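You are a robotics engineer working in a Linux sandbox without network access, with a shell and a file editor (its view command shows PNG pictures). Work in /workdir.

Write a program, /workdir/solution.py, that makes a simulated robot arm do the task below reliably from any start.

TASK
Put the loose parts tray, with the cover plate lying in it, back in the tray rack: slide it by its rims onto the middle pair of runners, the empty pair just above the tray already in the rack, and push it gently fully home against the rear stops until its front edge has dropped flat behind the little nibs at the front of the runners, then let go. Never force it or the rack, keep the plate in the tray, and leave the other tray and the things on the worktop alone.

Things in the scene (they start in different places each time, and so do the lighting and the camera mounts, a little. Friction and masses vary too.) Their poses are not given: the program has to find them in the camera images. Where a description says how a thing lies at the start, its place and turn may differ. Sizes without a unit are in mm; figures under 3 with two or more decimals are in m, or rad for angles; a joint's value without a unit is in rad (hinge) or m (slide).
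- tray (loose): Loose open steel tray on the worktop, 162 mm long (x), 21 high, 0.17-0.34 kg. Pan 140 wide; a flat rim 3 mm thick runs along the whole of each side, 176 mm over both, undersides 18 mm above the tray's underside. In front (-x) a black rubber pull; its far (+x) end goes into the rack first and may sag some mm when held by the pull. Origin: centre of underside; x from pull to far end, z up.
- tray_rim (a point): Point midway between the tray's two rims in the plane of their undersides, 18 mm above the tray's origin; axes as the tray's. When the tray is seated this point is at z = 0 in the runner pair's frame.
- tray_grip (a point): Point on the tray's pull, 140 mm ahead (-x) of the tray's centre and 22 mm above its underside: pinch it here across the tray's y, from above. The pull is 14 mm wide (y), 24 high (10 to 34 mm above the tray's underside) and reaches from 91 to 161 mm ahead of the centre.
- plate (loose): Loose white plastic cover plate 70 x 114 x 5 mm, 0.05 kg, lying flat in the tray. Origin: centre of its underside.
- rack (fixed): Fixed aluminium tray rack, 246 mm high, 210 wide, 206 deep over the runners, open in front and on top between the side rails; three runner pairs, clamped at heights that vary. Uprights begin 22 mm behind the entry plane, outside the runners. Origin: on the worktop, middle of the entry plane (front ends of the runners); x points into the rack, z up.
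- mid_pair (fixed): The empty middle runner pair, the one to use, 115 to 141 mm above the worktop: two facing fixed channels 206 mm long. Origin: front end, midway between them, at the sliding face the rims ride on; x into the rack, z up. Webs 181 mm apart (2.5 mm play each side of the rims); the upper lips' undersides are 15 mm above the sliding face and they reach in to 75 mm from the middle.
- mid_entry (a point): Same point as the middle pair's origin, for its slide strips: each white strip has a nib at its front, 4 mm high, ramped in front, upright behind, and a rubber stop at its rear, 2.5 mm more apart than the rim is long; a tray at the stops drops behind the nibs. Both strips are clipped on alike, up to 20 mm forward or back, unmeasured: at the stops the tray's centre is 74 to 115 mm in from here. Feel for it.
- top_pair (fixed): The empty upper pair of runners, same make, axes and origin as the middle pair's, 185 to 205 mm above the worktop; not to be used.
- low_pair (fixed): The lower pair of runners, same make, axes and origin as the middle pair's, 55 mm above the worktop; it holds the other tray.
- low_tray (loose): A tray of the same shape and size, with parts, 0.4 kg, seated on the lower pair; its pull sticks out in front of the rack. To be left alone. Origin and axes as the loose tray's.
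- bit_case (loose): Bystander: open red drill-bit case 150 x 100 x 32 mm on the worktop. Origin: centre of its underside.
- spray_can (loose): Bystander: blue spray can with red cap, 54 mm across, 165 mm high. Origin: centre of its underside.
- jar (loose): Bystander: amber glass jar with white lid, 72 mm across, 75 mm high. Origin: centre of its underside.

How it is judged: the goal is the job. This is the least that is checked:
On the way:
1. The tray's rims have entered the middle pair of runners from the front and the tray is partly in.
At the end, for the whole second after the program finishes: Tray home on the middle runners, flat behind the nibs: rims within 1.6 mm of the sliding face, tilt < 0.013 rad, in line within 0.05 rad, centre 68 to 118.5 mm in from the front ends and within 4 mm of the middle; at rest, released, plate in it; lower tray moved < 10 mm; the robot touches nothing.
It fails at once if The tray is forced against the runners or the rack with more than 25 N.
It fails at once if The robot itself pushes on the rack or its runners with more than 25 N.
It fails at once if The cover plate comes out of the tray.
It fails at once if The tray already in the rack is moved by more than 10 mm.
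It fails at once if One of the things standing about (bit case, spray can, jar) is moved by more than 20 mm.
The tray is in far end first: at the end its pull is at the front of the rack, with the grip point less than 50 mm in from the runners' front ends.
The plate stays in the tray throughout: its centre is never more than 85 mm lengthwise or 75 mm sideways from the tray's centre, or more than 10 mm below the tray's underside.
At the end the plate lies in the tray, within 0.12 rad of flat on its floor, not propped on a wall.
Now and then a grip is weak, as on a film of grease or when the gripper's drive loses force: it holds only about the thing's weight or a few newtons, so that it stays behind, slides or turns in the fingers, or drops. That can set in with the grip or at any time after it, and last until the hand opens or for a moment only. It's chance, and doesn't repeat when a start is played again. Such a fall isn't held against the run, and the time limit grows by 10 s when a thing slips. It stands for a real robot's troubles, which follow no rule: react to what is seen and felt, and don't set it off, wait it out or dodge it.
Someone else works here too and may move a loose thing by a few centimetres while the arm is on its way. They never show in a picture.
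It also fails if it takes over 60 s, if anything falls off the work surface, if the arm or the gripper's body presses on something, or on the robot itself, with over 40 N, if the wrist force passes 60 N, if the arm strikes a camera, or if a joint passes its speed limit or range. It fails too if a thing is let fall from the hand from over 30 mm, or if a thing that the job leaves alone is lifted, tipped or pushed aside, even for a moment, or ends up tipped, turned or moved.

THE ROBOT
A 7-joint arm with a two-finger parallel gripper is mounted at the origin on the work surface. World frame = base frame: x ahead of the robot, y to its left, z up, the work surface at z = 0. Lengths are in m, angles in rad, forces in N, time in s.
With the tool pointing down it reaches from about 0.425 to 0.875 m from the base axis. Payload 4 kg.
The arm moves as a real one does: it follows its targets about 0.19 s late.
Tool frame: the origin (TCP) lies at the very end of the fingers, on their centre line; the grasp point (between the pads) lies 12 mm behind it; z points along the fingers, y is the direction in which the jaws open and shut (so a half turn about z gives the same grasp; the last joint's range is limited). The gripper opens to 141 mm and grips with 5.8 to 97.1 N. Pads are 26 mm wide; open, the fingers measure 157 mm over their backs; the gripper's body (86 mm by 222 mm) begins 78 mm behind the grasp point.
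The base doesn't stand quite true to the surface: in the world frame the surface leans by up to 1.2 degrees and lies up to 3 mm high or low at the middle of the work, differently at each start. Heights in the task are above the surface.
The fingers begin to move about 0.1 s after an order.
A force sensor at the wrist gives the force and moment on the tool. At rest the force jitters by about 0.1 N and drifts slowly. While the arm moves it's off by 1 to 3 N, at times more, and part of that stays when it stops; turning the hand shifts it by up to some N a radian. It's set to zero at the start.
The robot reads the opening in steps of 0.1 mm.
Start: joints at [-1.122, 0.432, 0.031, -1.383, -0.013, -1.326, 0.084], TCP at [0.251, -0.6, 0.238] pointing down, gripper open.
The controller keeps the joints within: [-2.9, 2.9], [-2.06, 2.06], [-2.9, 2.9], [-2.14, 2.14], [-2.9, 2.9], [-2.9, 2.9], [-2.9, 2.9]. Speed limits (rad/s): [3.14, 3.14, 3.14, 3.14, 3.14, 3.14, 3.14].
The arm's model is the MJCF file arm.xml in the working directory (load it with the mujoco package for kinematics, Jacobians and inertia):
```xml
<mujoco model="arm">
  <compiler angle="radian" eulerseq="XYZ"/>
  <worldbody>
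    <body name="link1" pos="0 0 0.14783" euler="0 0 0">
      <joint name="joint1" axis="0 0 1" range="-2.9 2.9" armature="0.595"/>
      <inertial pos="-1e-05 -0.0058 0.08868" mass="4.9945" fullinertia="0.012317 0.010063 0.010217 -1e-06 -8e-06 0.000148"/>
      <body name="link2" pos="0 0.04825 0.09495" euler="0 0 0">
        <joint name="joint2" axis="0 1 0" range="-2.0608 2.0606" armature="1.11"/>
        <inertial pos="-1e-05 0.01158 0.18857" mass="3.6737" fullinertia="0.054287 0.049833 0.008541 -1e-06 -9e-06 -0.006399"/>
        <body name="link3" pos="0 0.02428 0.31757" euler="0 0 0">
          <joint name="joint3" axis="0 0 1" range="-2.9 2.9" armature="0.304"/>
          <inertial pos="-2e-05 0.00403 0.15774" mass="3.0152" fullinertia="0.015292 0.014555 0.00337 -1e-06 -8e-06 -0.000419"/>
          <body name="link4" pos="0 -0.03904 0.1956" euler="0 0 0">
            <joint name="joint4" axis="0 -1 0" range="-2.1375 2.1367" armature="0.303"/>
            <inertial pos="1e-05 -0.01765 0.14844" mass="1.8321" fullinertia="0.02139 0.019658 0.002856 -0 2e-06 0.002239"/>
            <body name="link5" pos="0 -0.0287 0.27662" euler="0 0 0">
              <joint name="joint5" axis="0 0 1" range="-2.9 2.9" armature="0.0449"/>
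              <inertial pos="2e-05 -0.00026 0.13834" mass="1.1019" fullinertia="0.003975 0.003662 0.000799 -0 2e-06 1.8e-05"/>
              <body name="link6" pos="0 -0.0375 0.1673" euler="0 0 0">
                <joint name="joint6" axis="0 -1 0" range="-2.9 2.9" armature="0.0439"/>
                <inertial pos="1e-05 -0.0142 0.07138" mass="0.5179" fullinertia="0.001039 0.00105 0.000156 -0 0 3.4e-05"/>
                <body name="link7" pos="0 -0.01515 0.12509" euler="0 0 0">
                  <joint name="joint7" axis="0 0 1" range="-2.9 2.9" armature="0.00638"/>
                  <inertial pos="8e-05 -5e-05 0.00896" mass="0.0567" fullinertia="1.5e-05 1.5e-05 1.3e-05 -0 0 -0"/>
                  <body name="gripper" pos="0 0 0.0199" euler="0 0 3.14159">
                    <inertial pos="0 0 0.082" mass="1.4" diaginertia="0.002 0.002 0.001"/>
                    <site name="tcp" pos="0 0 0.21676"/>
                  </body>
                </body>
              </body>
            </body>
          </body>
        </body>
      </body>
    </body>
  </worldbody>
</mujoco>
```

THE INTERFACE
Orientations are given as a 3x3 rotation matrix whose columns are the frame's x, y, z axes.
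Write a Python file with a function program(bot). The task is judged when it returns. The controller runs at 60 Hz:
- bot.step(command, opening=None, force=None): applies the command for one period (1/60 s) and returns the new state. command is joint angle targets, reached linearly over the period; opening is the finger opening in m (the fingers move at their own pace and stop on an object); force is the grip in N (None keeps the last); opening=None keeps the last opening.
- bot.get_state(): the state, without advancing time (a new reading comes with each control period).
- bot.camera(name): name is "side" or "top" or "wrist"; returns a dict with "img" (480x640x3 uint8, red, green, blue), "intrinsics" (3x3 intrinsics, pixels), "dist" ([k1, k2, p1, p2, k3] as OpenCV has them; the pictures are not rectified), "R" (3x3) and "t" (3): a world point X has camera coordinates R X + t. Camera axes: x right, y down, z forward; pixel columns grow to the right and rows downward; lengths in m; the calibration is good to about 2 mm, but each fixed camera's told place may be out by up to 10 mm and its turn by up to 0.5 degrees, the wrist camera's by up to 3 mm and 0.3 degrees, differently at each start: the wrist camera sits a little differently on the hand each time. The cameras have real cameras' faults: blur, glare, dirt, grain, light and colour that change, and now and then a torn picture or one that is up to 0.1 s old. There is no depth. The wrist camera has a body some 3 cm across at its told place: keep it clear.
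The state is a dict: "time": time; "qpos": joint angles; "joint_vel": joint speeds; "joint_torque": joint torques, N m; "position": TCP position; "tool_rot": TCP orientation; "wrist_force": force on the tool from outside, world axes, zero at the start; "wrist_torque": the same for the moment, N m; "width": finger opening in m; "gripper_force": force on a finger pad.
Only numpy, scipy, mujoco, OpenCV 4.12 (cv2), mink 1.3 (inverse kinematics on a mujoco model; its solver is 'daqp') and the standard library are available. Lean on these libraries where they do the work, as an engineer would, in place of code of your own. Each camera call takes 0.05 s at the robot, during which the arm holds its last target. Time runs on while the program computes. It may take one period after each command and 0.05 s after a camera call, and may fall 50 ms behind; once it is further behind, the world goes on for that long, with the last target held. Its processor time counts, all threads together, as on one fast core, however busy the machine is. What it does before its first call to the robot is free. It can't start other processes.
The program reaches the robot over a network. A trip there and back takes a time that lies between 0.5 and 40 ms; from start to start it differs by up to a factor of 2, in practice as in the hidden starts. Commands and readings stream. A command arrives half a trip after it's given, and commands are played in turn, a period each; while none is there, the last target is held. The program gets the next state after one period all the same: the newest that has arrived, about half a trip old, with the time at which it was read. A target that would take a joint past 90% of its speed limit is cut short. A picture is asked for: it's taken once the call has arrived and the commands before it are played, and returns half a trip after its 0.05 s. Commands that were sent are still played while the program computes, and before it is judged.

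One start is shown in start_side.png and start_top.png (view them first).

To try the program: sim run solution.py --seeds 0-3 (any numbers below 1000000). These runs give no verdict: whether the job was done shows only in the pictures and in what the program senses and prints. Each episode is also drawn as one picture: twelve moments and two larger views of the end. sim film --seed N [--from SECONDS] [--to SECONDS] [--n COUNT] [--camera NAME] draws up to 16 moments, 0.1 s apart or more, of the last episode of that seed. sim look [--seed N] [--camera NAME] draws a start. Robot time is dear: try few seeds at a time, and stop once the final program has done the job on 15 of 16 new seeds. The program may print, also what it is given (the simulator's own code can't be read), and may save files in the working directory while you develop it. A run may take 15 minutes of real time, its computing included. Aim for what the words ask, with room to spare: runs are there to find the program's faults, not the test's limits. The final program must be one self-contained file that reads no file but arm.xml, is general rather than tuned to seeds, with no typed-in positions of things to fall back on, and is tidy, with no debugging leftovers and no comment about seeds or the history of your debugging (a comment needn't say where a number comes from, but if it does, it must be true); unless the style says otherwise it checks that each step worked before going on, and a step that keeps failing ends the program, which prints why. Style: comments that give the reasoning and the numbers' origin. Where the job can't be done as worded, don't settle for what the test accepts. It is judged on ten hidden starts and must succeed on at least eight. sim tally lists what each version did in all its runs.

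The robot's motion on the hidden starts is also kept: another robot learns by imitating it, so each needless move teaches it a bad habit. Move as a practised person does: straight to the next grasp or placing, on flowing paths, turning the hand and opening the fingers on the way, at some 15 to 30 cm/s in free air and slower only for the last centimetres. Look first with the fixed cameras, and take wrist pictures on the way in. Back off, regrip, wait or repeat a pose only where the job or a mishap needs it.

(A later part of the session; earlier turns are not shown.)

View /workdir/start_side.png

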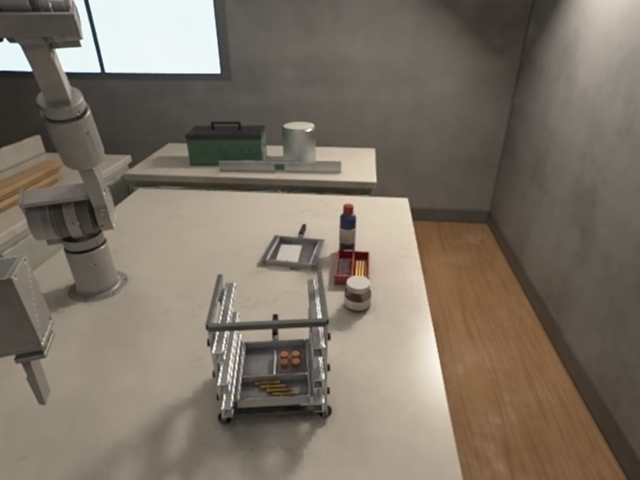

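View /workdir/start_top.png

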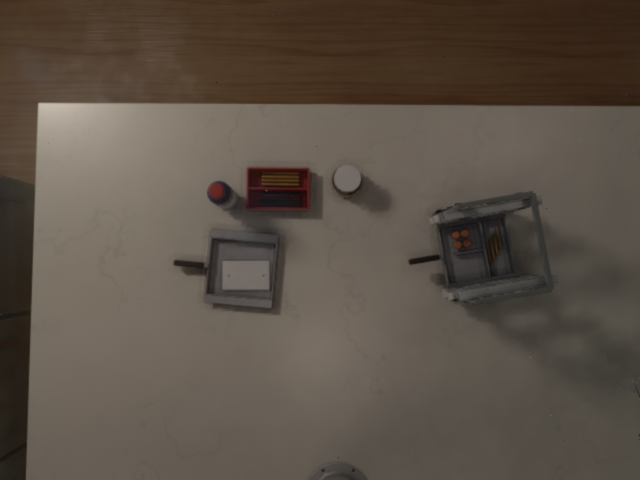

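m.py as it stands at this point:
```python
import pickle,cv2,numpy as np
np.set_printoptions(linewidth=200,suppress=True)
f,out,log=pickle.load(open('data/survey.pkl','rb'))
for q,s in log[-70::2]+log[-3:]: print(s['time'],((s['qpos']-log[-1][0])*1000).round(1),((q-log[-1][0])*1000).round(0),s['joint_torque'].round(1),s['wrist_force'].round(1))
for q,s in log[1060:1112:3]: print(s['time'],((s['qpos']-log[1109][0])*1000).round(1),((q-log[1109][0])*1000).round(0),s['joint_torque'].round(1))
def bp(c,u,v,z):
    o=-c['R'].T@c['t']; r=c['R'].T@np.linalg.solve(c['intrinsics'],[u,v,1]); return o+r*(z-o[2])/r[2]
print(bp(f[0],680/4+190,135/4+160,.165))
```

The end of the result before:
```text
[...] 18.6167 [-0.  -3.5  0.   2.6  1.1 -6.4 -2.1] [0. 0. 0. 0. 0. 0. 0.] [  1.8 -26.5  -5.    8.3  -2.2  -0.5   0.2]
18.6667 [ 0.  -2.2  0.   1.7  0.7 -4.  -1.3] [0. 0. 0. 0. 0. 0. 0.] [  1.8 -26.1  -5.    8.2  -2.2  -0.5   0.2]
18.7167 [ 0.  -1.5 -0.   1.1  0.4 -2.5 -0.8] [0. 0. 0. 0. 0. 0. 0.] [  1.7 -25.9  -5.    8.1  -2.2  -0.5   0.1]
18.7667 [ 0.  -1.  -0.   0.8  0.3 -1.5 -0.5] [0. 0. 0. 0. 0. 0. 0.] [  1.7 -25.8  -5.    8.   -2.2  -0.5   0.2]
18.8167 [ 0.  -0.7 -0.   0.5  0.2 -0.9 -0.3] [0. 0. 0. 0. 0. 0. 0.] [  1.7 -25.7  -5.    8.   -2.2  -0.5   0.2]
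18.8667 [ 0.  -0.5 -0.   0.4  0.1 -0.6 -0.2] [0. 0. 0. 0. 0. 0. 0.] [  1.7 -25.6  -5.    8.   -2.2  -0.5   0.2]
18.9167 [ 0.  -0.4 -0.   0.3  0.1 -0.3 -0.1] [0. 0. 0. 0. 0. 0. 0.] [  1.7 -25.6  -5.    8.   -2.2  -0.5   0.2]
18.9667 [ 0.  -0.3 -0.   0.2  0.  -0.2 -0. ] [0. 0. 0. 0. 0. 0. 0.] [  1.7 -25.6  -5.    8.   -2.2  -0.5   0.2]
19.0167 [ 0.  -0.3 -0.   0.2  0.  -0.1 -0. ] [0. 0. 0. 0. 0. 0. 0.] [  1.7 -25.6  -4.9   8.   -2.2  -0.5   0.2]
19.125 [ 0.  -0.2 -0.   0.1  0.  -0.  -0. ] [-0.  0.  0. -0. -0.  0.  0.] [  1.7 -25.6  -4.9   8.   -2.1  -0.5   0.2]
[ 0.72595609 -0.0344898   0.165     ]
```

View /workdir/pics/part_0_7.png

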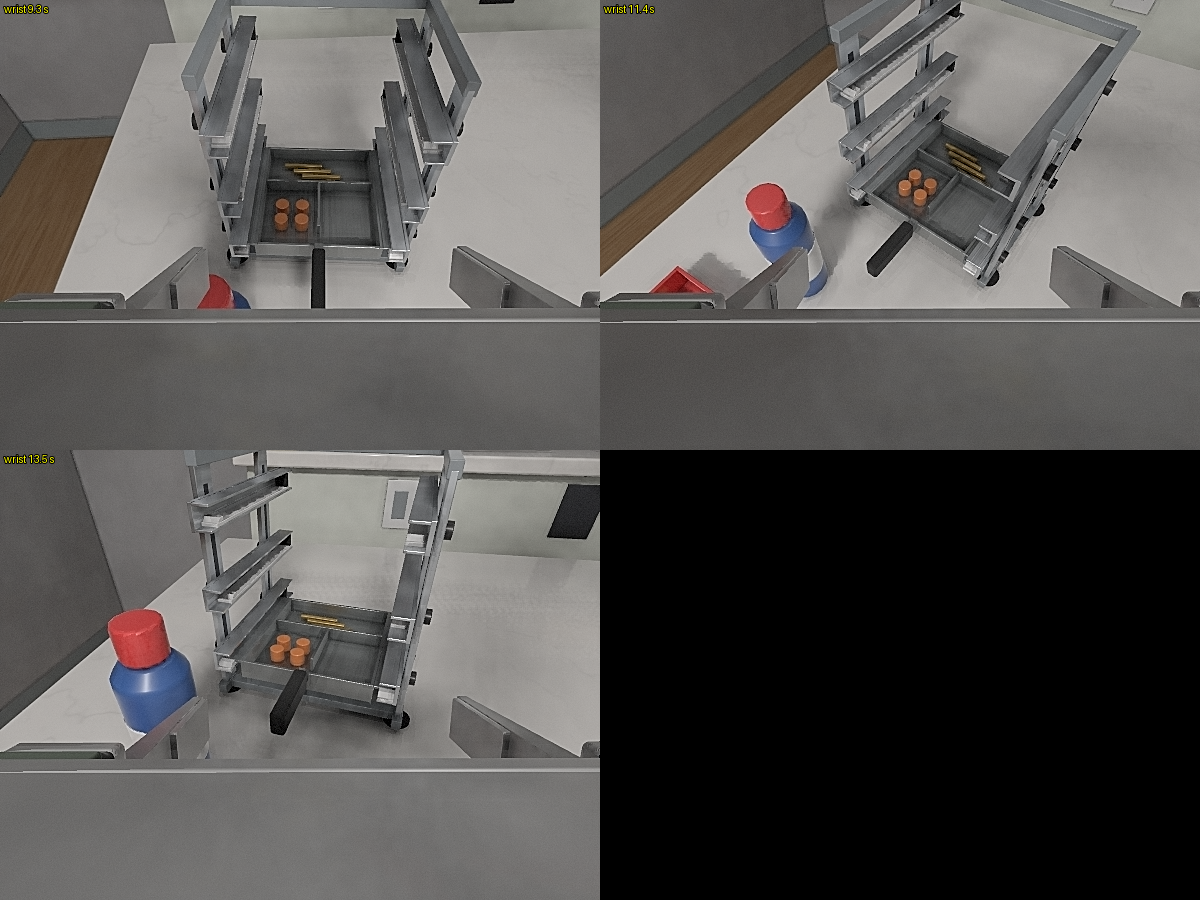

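```bash
cd /workdir; cat > m.py <<'E'
import pickle,cv2,numpy as np
from scipy.optimize import least_squares
np.set_printoptions(linewidth=200,suppress=True,precision=4)
f,out,log=pickle.load(open('data/survey.pkl','rb'))
X0=[180,160,160,170,230,170]
def tri(obs):
    A=[];b=[]
    for i,u,v in obs:
        c=out[i][0]; p=np.array([[[(u+.5)/4-.5+X0[i],(v+.5)/4-.5]]])
        n=cv2.undistortPoints(p,c['intrinsics'],np.array(c['dist']))[0,0]; r=c['R'].T@np.r_[n,1];r/=np.linalg.norm(r);o=-c['R'].T@c['t']
        P=np.eye(3)-np.outer(r,r);A.append(P);b.append(P@o)
    x,res,*_=np.linalg.lstsq(np.vstack(A),np.hstack(b),rcond=None);return x,np.sqrt(res)
a=np.radians(-94);R=np.array([[np.cos(a),-np.sin(a),0],[np.sin(a),np.cos(a),0],[0,0,1]]);o=np.array([.641,-.126,0])
P={'top lipR in front':[(0,1028,1183),(3,1180,592),(4,803,718),(5,1090,288)],
'top lipR out front':[(0,1110,1185),(3,1298,596),(4,908,770),(5,1208,292)],
'top lipL out front':[(0,240,1160),(3,175,565),(4,58,335)],
'top lipR in rear':[(0,1122,162),(3,1035,68),(4,1245,175)],
'top low lipR in':[(3,1150,690),(4,775,800),(5,1065,422)],
'mid lipR in':[(0,945,1085),(3,1082,876),(4,715,958),(5,1010,703)],
'rail R out front':[(0,1235,1135),(3,1397,338),(4,1095,565)],
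'rail L out front':[(0,152,1103),(3,98,308),(4,72,100)],
'rail R out rear':[(0,1336,288),(4,1412,118)],
'pull top R end':[(0,652,1220),(4,262,1160),(5,540,1150)],
'can':[(4,(819-640-230)*4,(546-340)*4),(5,(1424-1280-170)*4,(519-340)*4),(2,(1517-1280-160)*4,270*4)]}
for k,v in P.items():
    x,r=tri(v);print(k,x,R.T@(x-o)*1000,r*1000)
E
python m.py
```

```text
top lipR in front [ 0.563  -0.1181  0.2108] [ -2.4038 -78.3546 210.8341] [3.2204]
top lipR out front [ 0.5446 -0.1162  0.2113] [ -3.0463 -96.8527 211.2897] [2.635]
top lipL out front [ 0.7307 -0.1348  0.2114] [  2.5067  90.0652 211.403 ] [1.9488]
top lipR in rear [ 0.54   -0.3214  0.2077] [201.9622 -87.1442 207.6744] [0.7592]
top low lipR in [ 0.5638 -0.1172  0.1896] [ -3.4141 -77.6655 189.5776] [0.694]
mid lipR in [ 0.5635 -0.1168  0.138 ] [ -3.7871 -77.9306 137.992 ] [3.0434]
rail R out front [ 0.5319 -0.1384  0.244 ] [  19.9914 -107.9915  244.0133] [2.7709]
rail L out front [ 0.7383 -0.1589  0.2448] [ 26.0393  99.3216 244.7637] [2.2079]
rail R out rear [ 0.5162 -0.2906  0.243 ] [ 172.8735 -112.9774  242.9837] [1.3294]
pull top R end [ 0.6398 -0.055   0.0681] [-70.7779  -6.1434  68.0942] [2.3824]
can [ 0.7266 -0.0308  0.1661] [-100.9113   78.7037  166.1247] [4.416]
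```

```bash
cd /workdir; time (for s in $(seq 8 31); do sim look --seed $s --camera top; done) ; ls pics
```

```text
picture: /workdir/pics/look_1.png
picture: /workdir/pics/look_2.png
picture: /workdir/pics/look_3.png
picture: /workdir/pics/look_4.png
picture: /workdir/pics/look_5.png
picture: /workdir/pics/look_6.png
picture: /workdir/pics/look_7.png
picture: /workdir/pics/look_8.png
picture: /workdir/pics/look_9.png
picture: /workdir/pics/look_10.png
picture: /workdir/pics/look_11.png
picture: /workdir/pics/look_12.png
picture: /workdir/pics/look_13.png
picture: /workdir/pics/look_14.png
picture: /workdir/pics/look_15.png
picture: /workdir/pics/look_16.png
picture: /workdir/pics/look_17.png
picture: /workdir/pics/look_18.png
picture: /workdir/pics/look_19.png
picture: /workdir/pics/look_20.png
picture: /workdir/pics/look_21.png
picture: /workdir/pics/look_22.png
picture: /workdir/pics/look_23.png
picture: /workdir/pics/look_24.png
all_side.png
all_top.png
film_9_7.png
look_1.png
look_10.png
look_11.png
look_12.png
look_13.png
look_14.png
look_15.png
look_16.png
look_17.png
look_18.png
look_19.png
look_2.png
look_20.png
look_21.png
look_22.png
look_23.png
look_24.png
look_3.png
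look_4.png
look_5.png
look_6.png
look_7.png
look_8.png
look_9.png
part_0_7.png
s0.png
s1.png
s10.png
s11.png
s12.png
s13.png
s2.png
s3.png
s4.png
s5.png
s6.png
s7.png
s8.png
s9.png
w.png
z.png

real	2m4.980s
user	0m1.282s
sys	0m0.357s
```

```bash
cd /workdir; cat > m.py <<'E'
import cv2,numpy as np
ims=[cv2.imread(f'pics/look_{i}.png') for i in range(1,25)];print(ims[0].shape)
ims=[cv2.putText(cv2.resize(i,(640,480))[100:400,120:600].copy(),str(k+8),(5,20),0,.7,(0,255,255),2) for k,i in enumerate(ims)]
cv2.imwrite('pics/z.png',np.vstack([np.hstack(ims[i:i+4]) for i in range(0,24,4)]))
E
python m.py
```

View /workdir/pics/z.png

```text
(480, 640, 3)
```

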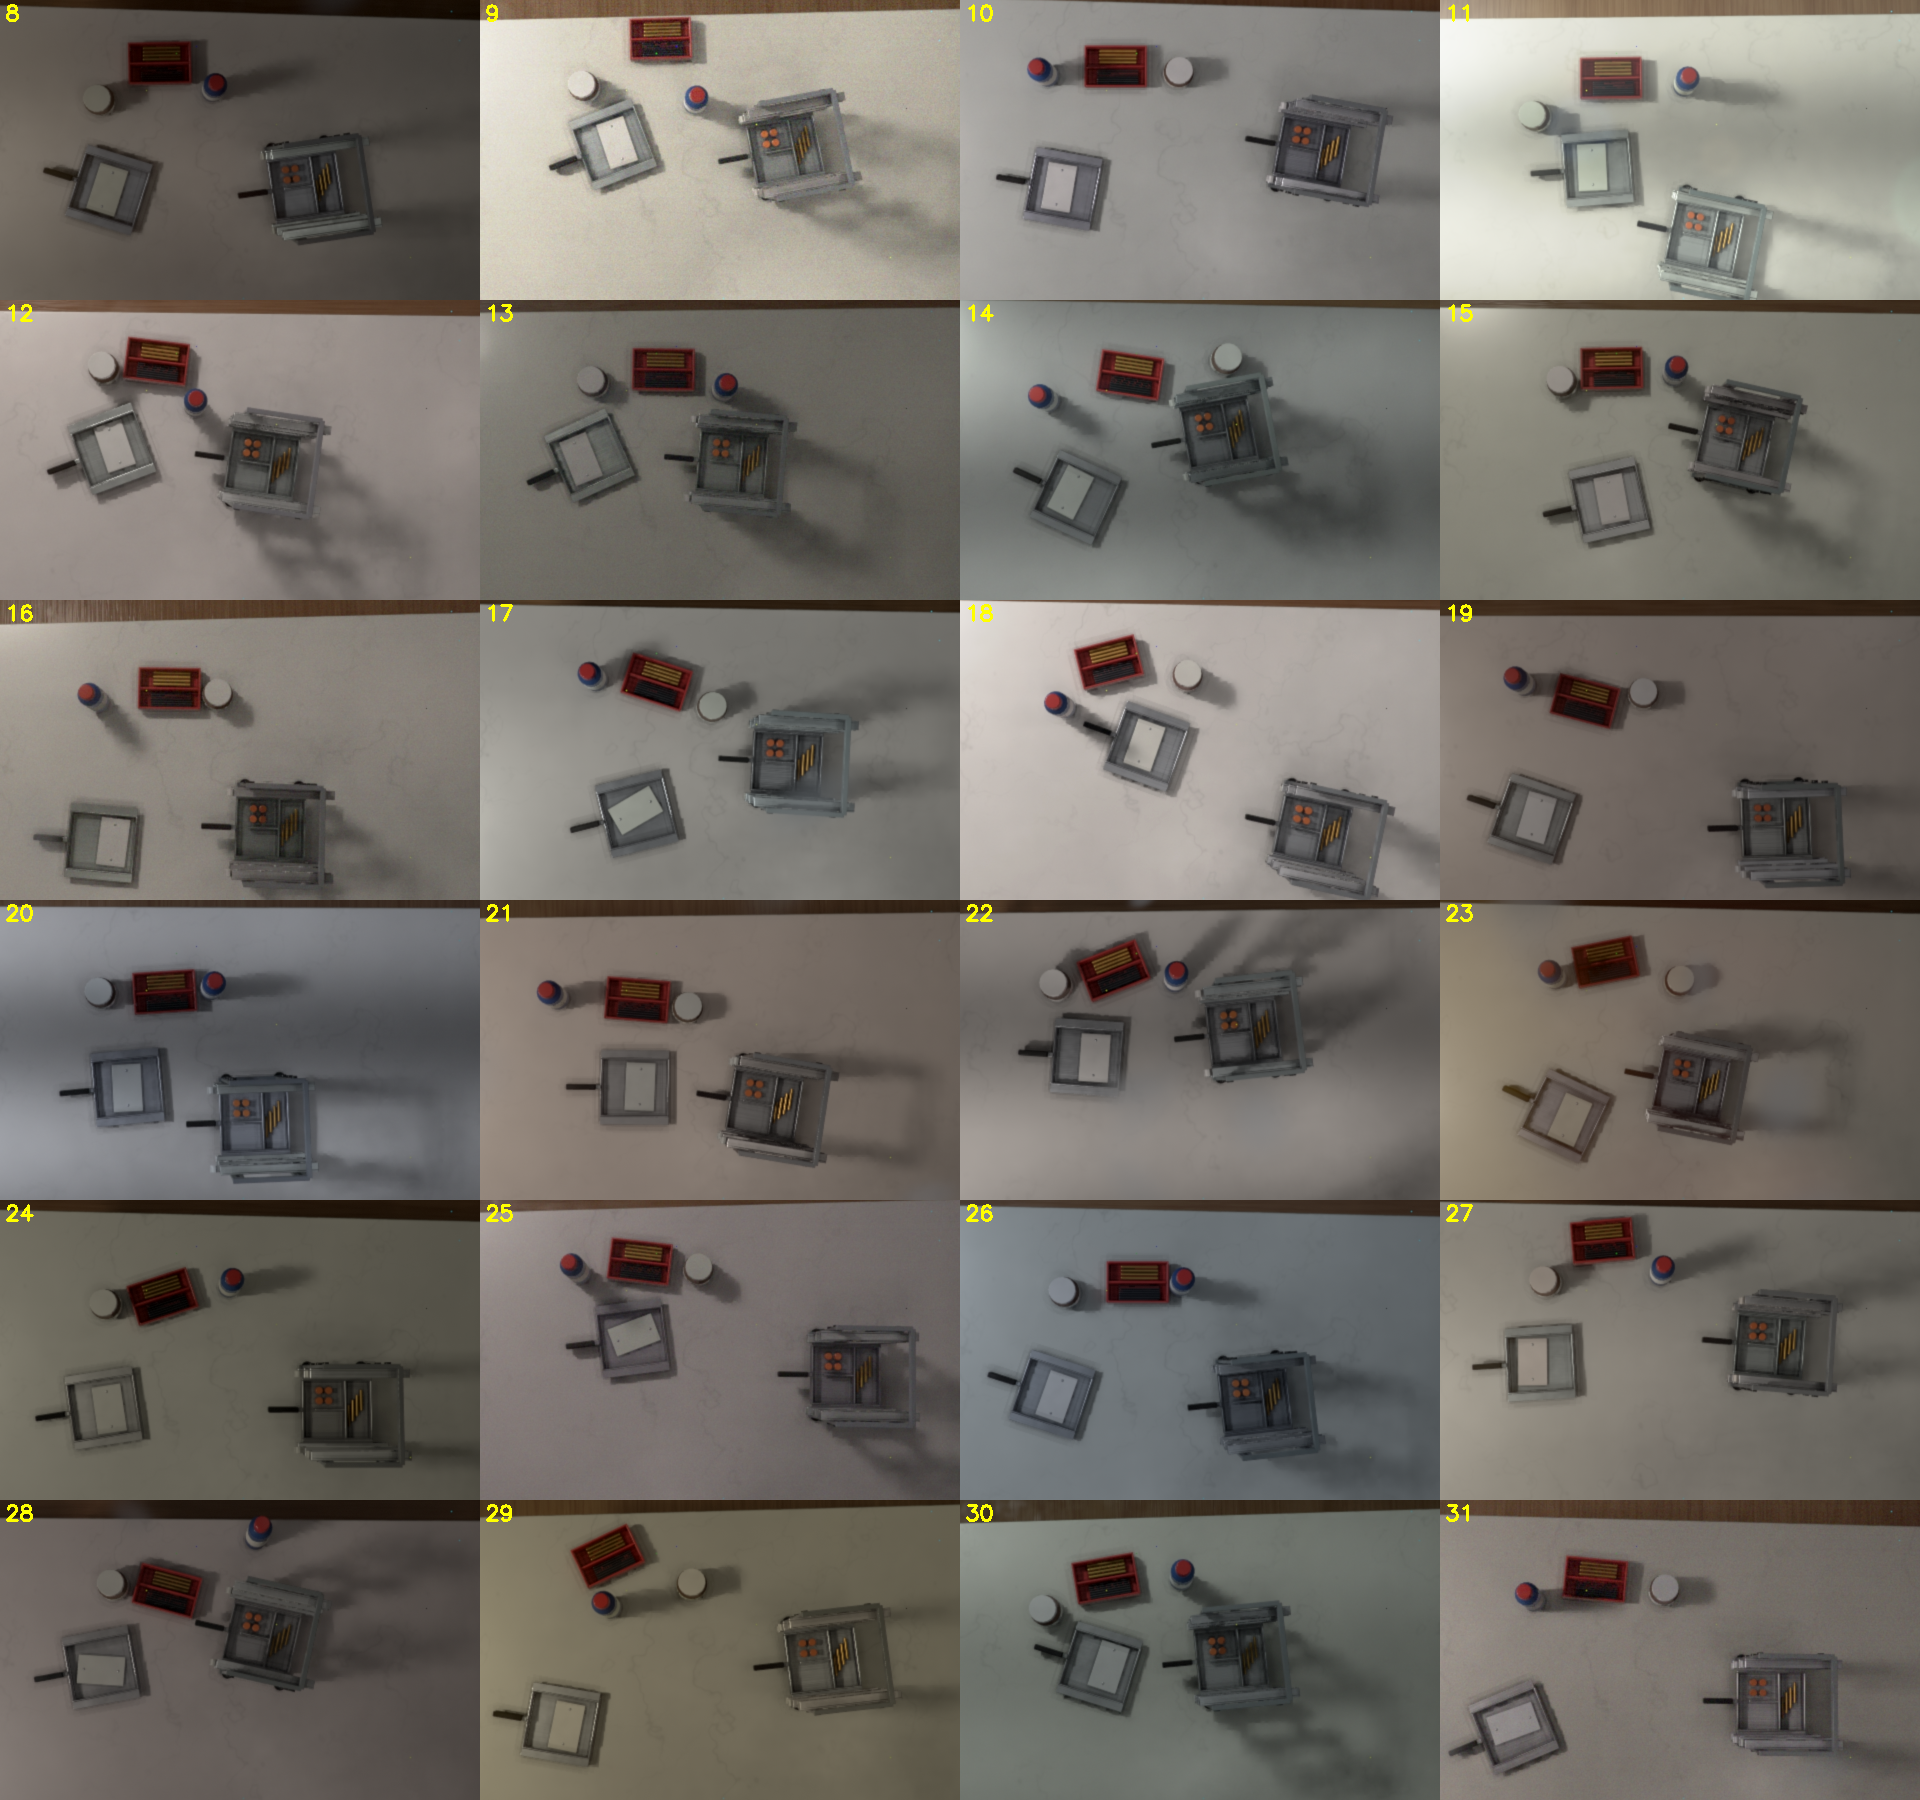

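```bash
cd /workdir; cat > dims.py <<'E'
import pickle,cv2,numpy as np,itertools
from scipy.spatial.transform import Rotation as Ro
np.set_printoptions(linewidth=200,suppress=True,precision=2)
f,out,log=pickle.load(open('data/survey.pkl','rb'))
D=dict(hm=120.5,ht=193.5,lx=90.,ly=0.,W=93.5,t=2.5,b=5.5,s=3.,Yl=75.,Yu=75.,L=206.,rx0=22.,rx1=174.,ry0=93.5,ry1=105.,rz0=234.,rz1=246.,bx0=168.,bx1=180.,by=99.,
 ux0=22.,ux1=36.,vx0=160.,vx1=174.,uy0=93.5,uy1=105.,wall=3.,rim=67.)
def boxes(d):
    g=type('g',(),d);B=[]
    def pair(x0,x1,y0,y1,z0,z1): B.append([[x0,y0,z0],[x1,y1,z1]]);B.append([[x0,-y1,z0],[x1,-y0,z1]])
    for h in (55,g.hm,g.ht):
        pair(0,g.L,g.Yu,g.W,h+15,h+15+g.t);pair(0,g.L,90.5,g.W,h-g.b,h+15+g.t);pair(0,g.L,g.Yl,g.W,h-g.b,h-g.s)
    pair(g.rx0,g.rx1,g.ry0,g.ry1,g.rz0,g.rz1);B.append([[g.bx0,-g.by,g.rz0],[g.bx1,g.by,g.rz1]])
    pair(g.ux0,g.ux1,g.uy0,g.uy1,0,g.rz0);pair(g.vx0,g.vx1,g.uy0,g.uy1,0,g.rz0)
    n=len(B)
    B.append([[-161,-7,10],[-91,7,34]]);B.append([[-81,-70,0],[81,70,21]]);pair(-81,81,g.rim,88,18,21)
    B=np.array(B,float);B[n:]+=[g.lx,g.ly,37]
    return B/1000
def samples(B,ds=.005):
    I=[];F=[];A=[]
    for i,(lo,hi) in enumerate(B):
        for a in range(3):
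            o=[k for k in range(3) if k!=a];L=hi[a]-lo[a]
            if L<.008: continue
            n=max(2,int(L/ds))
            for c in itertools.product((0,1),repeat=2):
                fr=np.zeros((n,3));fr[:,a]=(np.arange(n)+.5)/n;fr[:,o]=c;I+=[i]*n;A+=[a]*n;F.append(fr)
    I=np.array(I);A=np.array(A);F=np.vstack(F);X=B[I,0]+F*(B[I,1]-B[I,0]);E=np.eye(3);occ=0
    for s1,s2 in itertools.product((-1,1),repeat=2):
        Q=X+4e-4*(s1*E[(A+1)%3]+s2*E[(A+2)%3]);occ=occ+((Q[:,None]>B[:,0])&(Q[:,None]<B[:,1])).all(2).any(1)
    k=occ==1;I,F,A,X=I[k],F[k],A[k],X[k]
    return I,F,A
def visible(X,o,B):
    d=o-X;inv=1/d[:,None];t0=(B[:,0]+2e-4-X[:,None])*inv;t1=(B[:,1]-2e-4-X[:,None])*inv
    a=np.minimum(t0,t1).max(2);b=np.maximum(t0,t1).min(2);return ~((a<b)&(b>0)).any(1)
names=list(D);fixed={'Yu':0.05,'L':.05,'rz1':.05}
B0=boxes(D);I,F,A=samples(B0)
views=[c for c,s in out[:6]]
G=[]
for c in views:
    g=cv2.GaussianBlur(np.sqrt(c['img'].astype(np.float32).mean(2)),(0,0),.8);G.append((cv2.Sobel(g,cv2.CV_32F,1,0)/8,cv2.Sobel(g,cv2.CV_32F,0,1)/8))
p=np.r_[637.5,-126,0,0,0,np.radians(-93.2)*1000,np.zeros(6),list(D.values())];p0=p.copy()
sig=np.r_[[50]*6,[1.5]*3,[3]*3,[fixed.get(n,3) for n in names]]
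def pts(p):
    B=boxes(dict(zip(names,p[12:])));return B,B[I,0]+F*(B[I,1]-B[I,0])
def cam(p,c):
    R=Ro.from_euler('xyz',p[3:6]/1000).as_matrix();M=Ro.from_rotvec(p[9:12]/1000).as_matrix()
    return M@c['R']@R, M@(c['R']@p[:3]/1000+c['t'])+p[6:9]/1000
def proj(p,c,X):
    R,t=cam(p,c);return cv2.projectPoints(X,cv2.Rodrigues(R)[0],t,c['intrinsics'],np.array(c['dist']))[0][:,0]
for it,Rr in enumerate([5,4,4,3,3,3,2.5,2.5,2,2,2,2]):
    B,X=pts(p);H=np.diag(1/sig**2);b=(p0-p)/sig**2;ov=[]
    Xs=[pts(p+.1*e)[1] for e in np.eye(len(p))]
    for c,(gx,gy) in zip(views,G):
        R,t=cam(p,c);v=visible(X,-R.T@t,B);u=proj(p,c,X);v&=(u[:,1]>6)&(u[:,1]<320)&(u[:,0]>6)&(u[:,0]<633)&~((u[:,1]>255)&((u[:,0]<230)|(u[:,0]>480)))
        u=u[v];tg=proj(p,c,X[v]+1e-3*np.eye(3)[A[v]])-u;n=tg[:,::-1]*[1,-1]/np.linalg.norm(tg,axis=1)[:,None]
        s=np.arange(-7,7.01,.5);q=(u[:,None]+s[:,None]*n[:,None]).astype(np.float32)
        d=np.abs(cv2.remap(gx,q,None,cv2.INTER_CUBIC)*n[:,:1]+cv2.remap(gy,q,None,cv2.INTER_CUBIC)*n[:,1:])
        pk=(d[:,1:-1]>d[:,2:])&(d[:,1:-1]>=d[:,:-2]);sc=pk*d[:,1:-1]*np.exp(-.5*(s[1:-1]/Rr*1.5)**2);k=sc.argmax(1)+1;i=np.arange(len(k))
        r=s[k]+.25*(d[i,k+1]-d[i,k-1])/(2*d[i,k]-d[i,k+1]-d[i,k-1]+1e-9);w=d[i,k]**2/(d[i,k]**2+.15**2)*np.clip(1-(r/Rr)**2,0,1)**2*(sc.max(1)>0)
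        J=np.array([((proj(p+.1*e,c,Xk[v])-u)*n).sum(1)/.1 for e,Xk in zip(np.eye(len(p)),Xs)]).T
        H+=J.T@(J*w[:,None]);b+=J.T@(w*r);ov.append((u,n,r,w))
    p+=np.linalg.solve(H,b)
print(p[:12]);sd=np.sqrt(np.diag(np.linalg.inv(H)))
print({n:(round(float(a),1),round(float(s),1)) for n,a,s in zip(names,p[12:],sd[12:])})
ims=[]
for c,(u,n,r,w),x in zip(views,ov,[180,160,160,170,230,170]):
    print(np.sqrt((w*r*r).sum()/w.sum()),w.mean())
    im=cv2.resize(c['img'][:320,x:x+380,::-1],None,fx=2.5,fy=2.5,interpolation=cv2.INTER_CUBIC)
    for a,ww in zip(u,w): cv2.circle(im,tuple(np.round(((a-[x,0]+.5)*2.5-.5)*16).astype(int)),14,(0,int(255*min(1,2*ww)),int(255*min(1,2-2*ww))),-1,cv2.LINE_AA,4)
    ims.append(im)
cv2.imwrite('pics/z.png',np.vstack([np.hstack([ims[0],ims[3]]),np.hstack(ims[4:6])]))
E
python dims.py
```

View /workdir/pics/z.png

```text
[  638.09  -121.82     0.01    11.34    20.69 -1651.18    -5.75    -0.67     1.22    -2.54    13.24    -1.48]
{'hm': (123.1, 0.1), 'ht': (195.7, 0.1), 'lx': (95.6, 0.2), 'ly': (0.2, 0.1), 'W': (94.3, 0.1), 't': (1.4, 0.1), 'b': (5.4, 0.2), 's': (3.7, 0.2), 'Yl': (76.7, 0.1), 'Yu': (75.0, 0.0), 'L': (206.0, 0.0), 'rx0': (20.0, 0.3), 'rx1': (178.8, 0.6), 'ry0': (94.5, 0.1), 'ry1': (104.1, 0.2), 'rz0': (236.1, 0.2), 'rz1': (246.0, 0.0), 'bx0': (170.3, 0.3), 'bx1': (180.7, 0.3), 'by': (98.6, 2.2), 'ux0': (25.4, 0.2), 'ux1': (37.4, 0.3), 'vx0': (162.4, 0.4), 'vx1': (172.8, 0.6), 'uy0': (94.8, 0.1), 'uy1': (105.4, 0.1), 'wall': (3.0, 3.0), 'rim': (67.0, 3.0)}
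0.7507536941264343 0.20427305124257297
0.7048444943562615 0.2576498519247373
0.7247539552022885 0.3083975814966395
0.6677511155049504 0.34473482039298453
0.6694110630433661 0.3130424436987999
0.6625703004431432 0.3267517825266014
```

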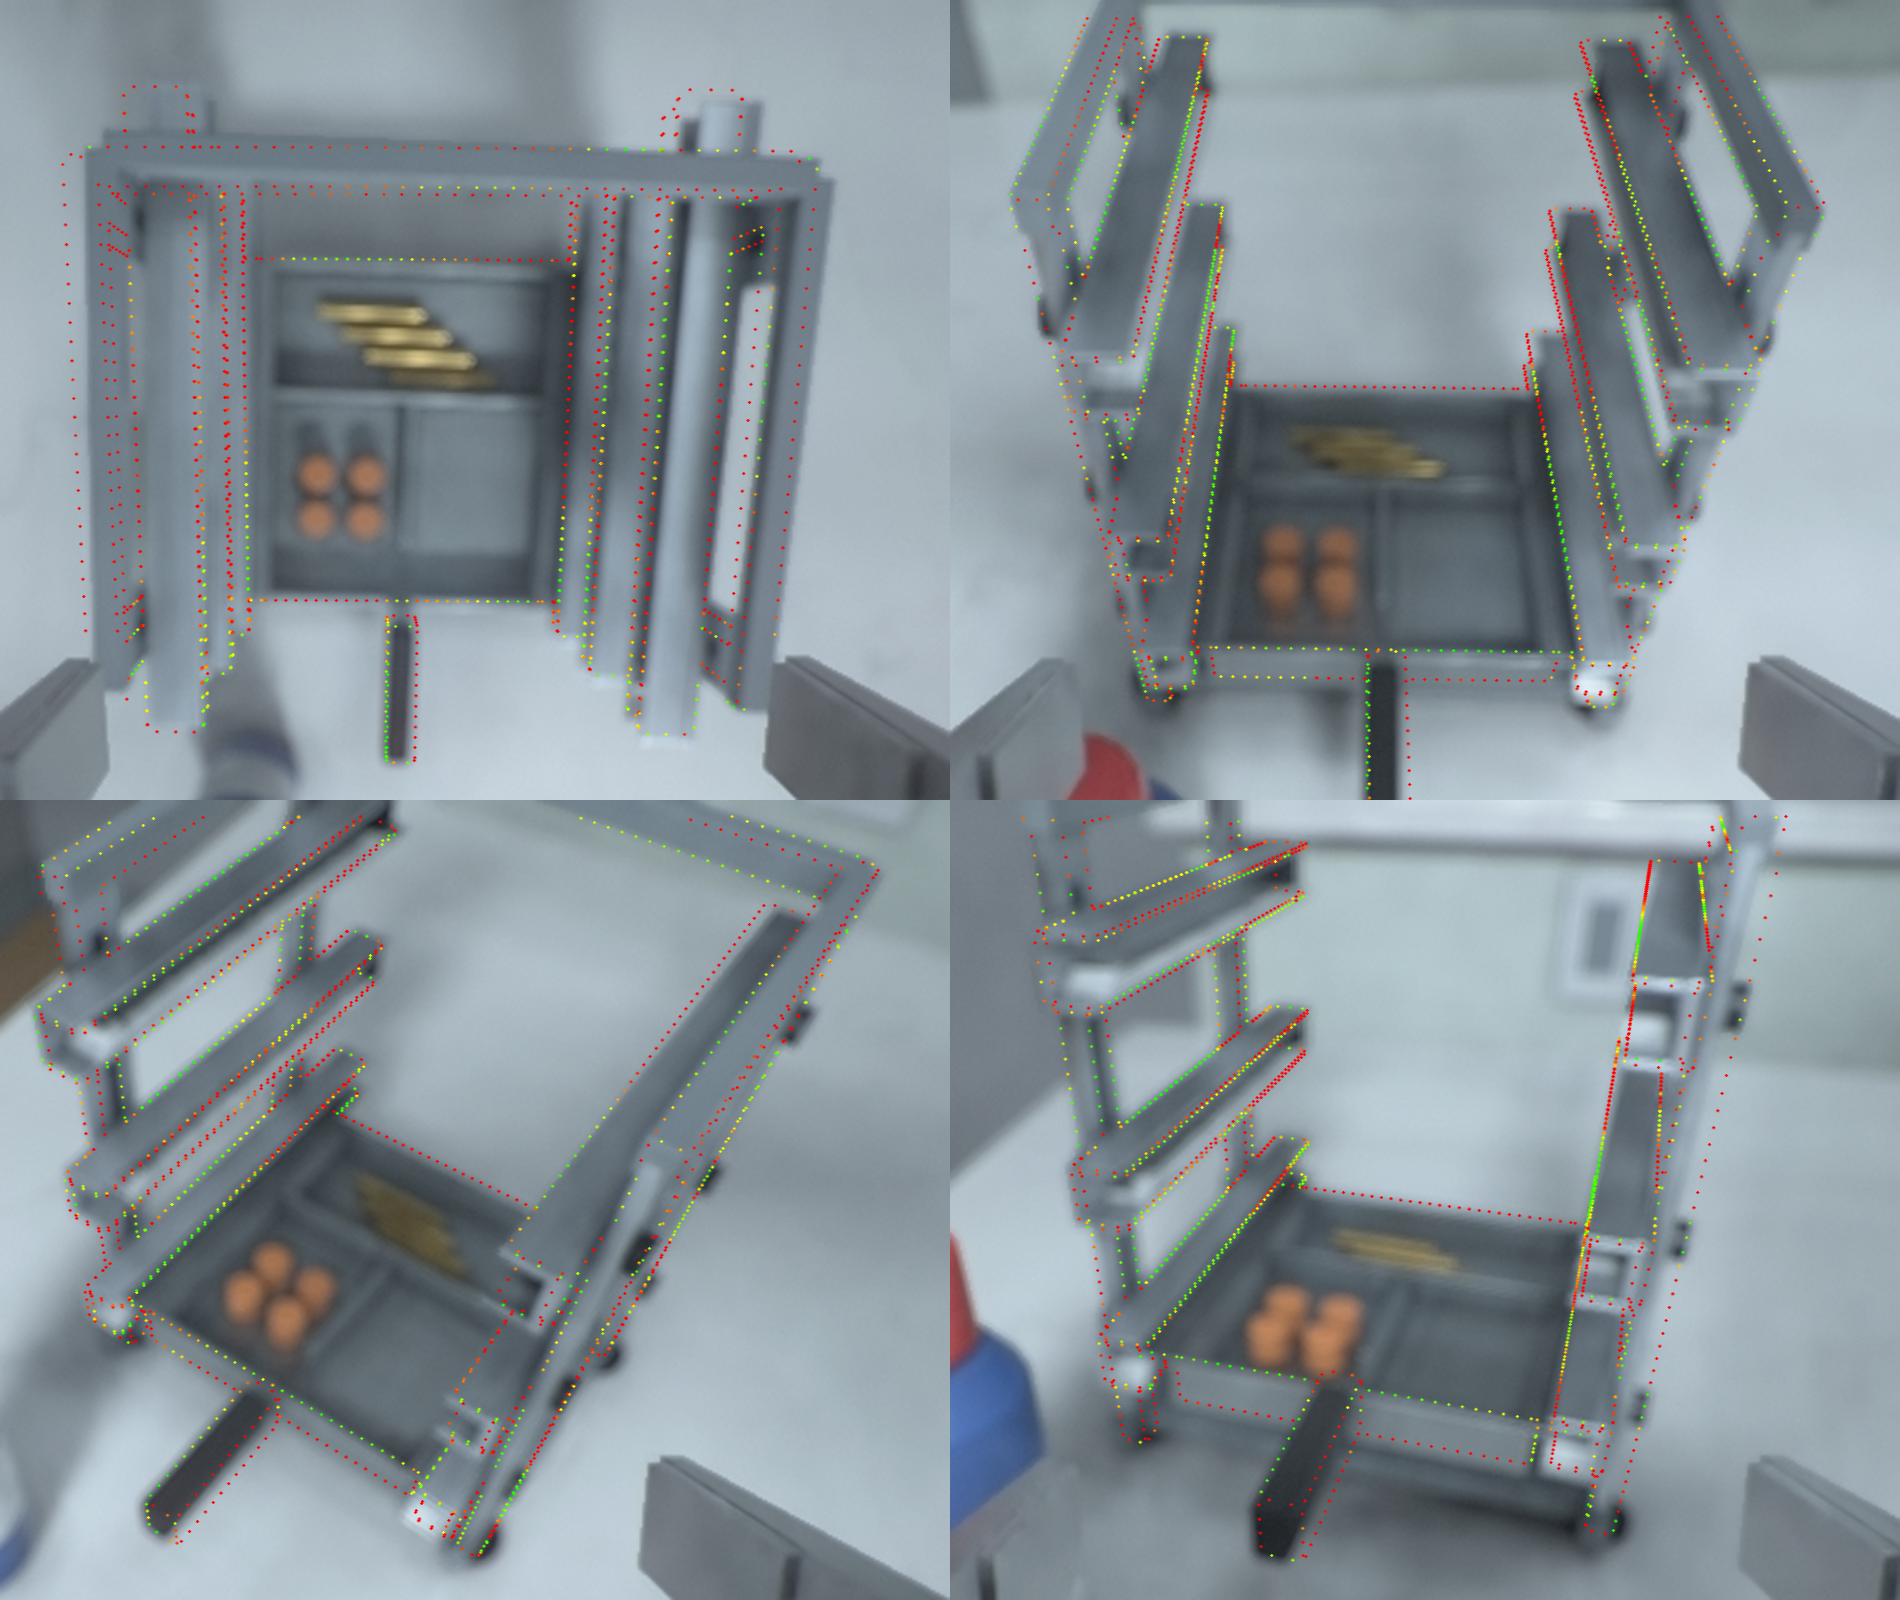

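```bash
cd /workdir; sed -i 's/p=np.r_\[637.5,-126,0,0,0,np.radians(-93.2)/p=np.r_[637.7,-125.5,0,0,0,np.radians(-96.2)/; s/H=np.diag(1\/sig\*\*2);b=(p0-p)\/sig\*\*2/sg=sig*np.r_[np.ones(16),np.ones(len(p)-16)*(1 if it>7 else .001)];H=np.diag(1\/sg**2);b=(p0-p)\/sg**2/; s/\[5,4,4,3,3,3,2.5,2.5,2,2,2,2\]/[7,7,6,5,5,4,4,4,4,4,3,3,3,2.5,2.5,2,2,2,2]/; s/np.sqrt(c\[.img.\].astype(np.float32).mean(2))/16*(c["img"].astype(np.float32).mean(2)\/255)**GAM/; s/^D=dict(/import sys;GAM=float(sys.argv[1])\nD=dict(pw=7.,/; s/\[\[-161,-7,10\],\[-91,7,34\]\]/[[-161,-g.pw,10],[-91,g.pw,34]]/; s/np.ones(16),np.ones(len(p)-16)/np.ones(17),np.ones(len(p)-17)/' dims.py; python dims.py .5; python dims.py 2.2;python dims.py 1
```

View /workdir/pics/z.png

```text
[  639.32  -123.51     3.37    11.94    20.44 -1692.39    -2.42     1.48     2.13    -3.21     4.15   -14.69]
{'pw': (5.0, 0.1), 'hm': (124.1, 0.1), 'ht': (195.6, 0.1), 'lx': (95.0, 0.2), 'ly': (-0.2, 0.1), 'W': (93.8, 0.1), 't': (1.1, 0.1), 'b': (4.7, 0.2), 's': (4.7, 0.2), 'Yl': (76.7, 0.1), 'Yu': (75.1, 0.0), 'L': (206.0, 0.0), 'rx0': (20.8, 0.3), 'rx1': (177.2, 0.5), 'ry0': (93.7, 0.1), 'ry1': (102.9, 0.1), 'rz0': (235.9, 0.2), 'rz1': (246.0, 0.0), 'bx0': (170.4, 0.2), 'bx1': (182.6, 0.2), 'by': (98.0, 0.4), 'ux0': (24.4, 0.2), 'ux1': (35.1, 0.3), 'vx0': (162.1, 0.4), 'vx1': (167.4, 0.5), 'uy0': (95.0, 0.1), 'uy1': (105.8, 0.1), 'wall': (3.0, 3.0), 'rim': (67.0, 3.0)}
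0.576235301407238 0.4662286302600149
0.5097053938049217 0.4650596362343109
0.5368878718623127 0.4207193276761019
0.7453438175549508 0.3674220737476534
0.6170352804724779 0.4026018827668181
0.611490740946409 0.37109220724416064
[  639.24  -123.2      5.48     9.41    22.18 -1692.68    -1.25     3.33     3.11    -0.92     1.29   -15.44]
{'pw': (6.1, 0.1), 'hm': (123.9, 0.1), 'ht': (195.5, 0.1), 'lx': (92.3, 0.2), 'ly': (0.1, 0.1), 'W': (93.6, 0.1), 't': (1.5, 0.1), 'b': (4.8, 0.2), 's': (4.7, 0.1), 'Yl': (75.9, 0.1), 'Yu': (75.2, 0.0), 'L': (206.0, 0.0), 'rx0': (20.9, 0.3), 'rx1': (178.3, 0.5), 'ry0': (93.6, 0.1), 'ry1': (102.7, 0.1), 'rz0': (234.6, 0.2), 'rz1': (246.0, 0.0), 'bx0': (171.6, 0.2), 'bx1': (183.7, 0.2), 'by': (97.8, 0.5), 'ux0': (26.7, 0.2), 'ux1': (39.0, 0.3), 'vx0': (166.5, 0.4), 'vx1': (168.0, 0.6), 'uy0': (95.1, 0.1), 'uy1': (107.0, 0.1), 'wall': (3.0, 3.0), 'rim': (67.0, 3.0)}
0.6378017668715644 0.42941917095956306
0.56448934153915 0.4924154148298201
0.6003959445178968 0.38428145458372626
0.6707414893184122 0.45784067593368577
0.6245598483345117 0.4422572582650641
0.6172514534335484 0.4277875375453392
[  639.2   -123.48     3.74    10.71    21.07 -1692.79    -2.04     2.31     1.99    -1.71     3.12   -15.35]
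{'pw': (5.3, 0.1), 'hm': (124.1, 0.1), 'ht': (195.6, 0.1), 'lx': (94.6, 0.1), 'ly': (0.0, 0.1), 'W': (93.6, 0.1), 't': (1.3, 0.1), 'b': (4.6, 0.2), 's': (4.6, 0.2), 'Yl': (76.3, 0.1), 'Yu': (75.1, 0.0), 'L': (206.0, 0.0), 'rx0': (20.8, 0.3), 'rx1': (177.3, 0.5), 'ry0': (93.6, 0.1), 'ry1': (102.8, 0.1), 'rz0': (235.4, 0.2), 'rz1': (246.0, 0.0), 'bx0': (170.6, 0.2), 'bx1': (182.7, 0.2), 'by': (97.9, 0.4), 'ux0': (24.8, 0.2), 'ux1': (37.0, 0.3), 'vx0': (162.8, 0.4), 'vx1': (167.5, 0.5), 'uy0': (95.0, 0.1), 'uy1': (105.9, 0.1), 'wall': (3.0, 3.0), 'rim': (67.0, 3.0)}
0.6131422533054577 0.49341266972885106
0.5167606477860229 0.5141904324715124
0.5534277421333148 0.4404696866243183
0.7243863381830794 0.42503340564179015
0.6203967951636467 0.43773716714666594
0.6196409710245059 0.4156455655942118
```

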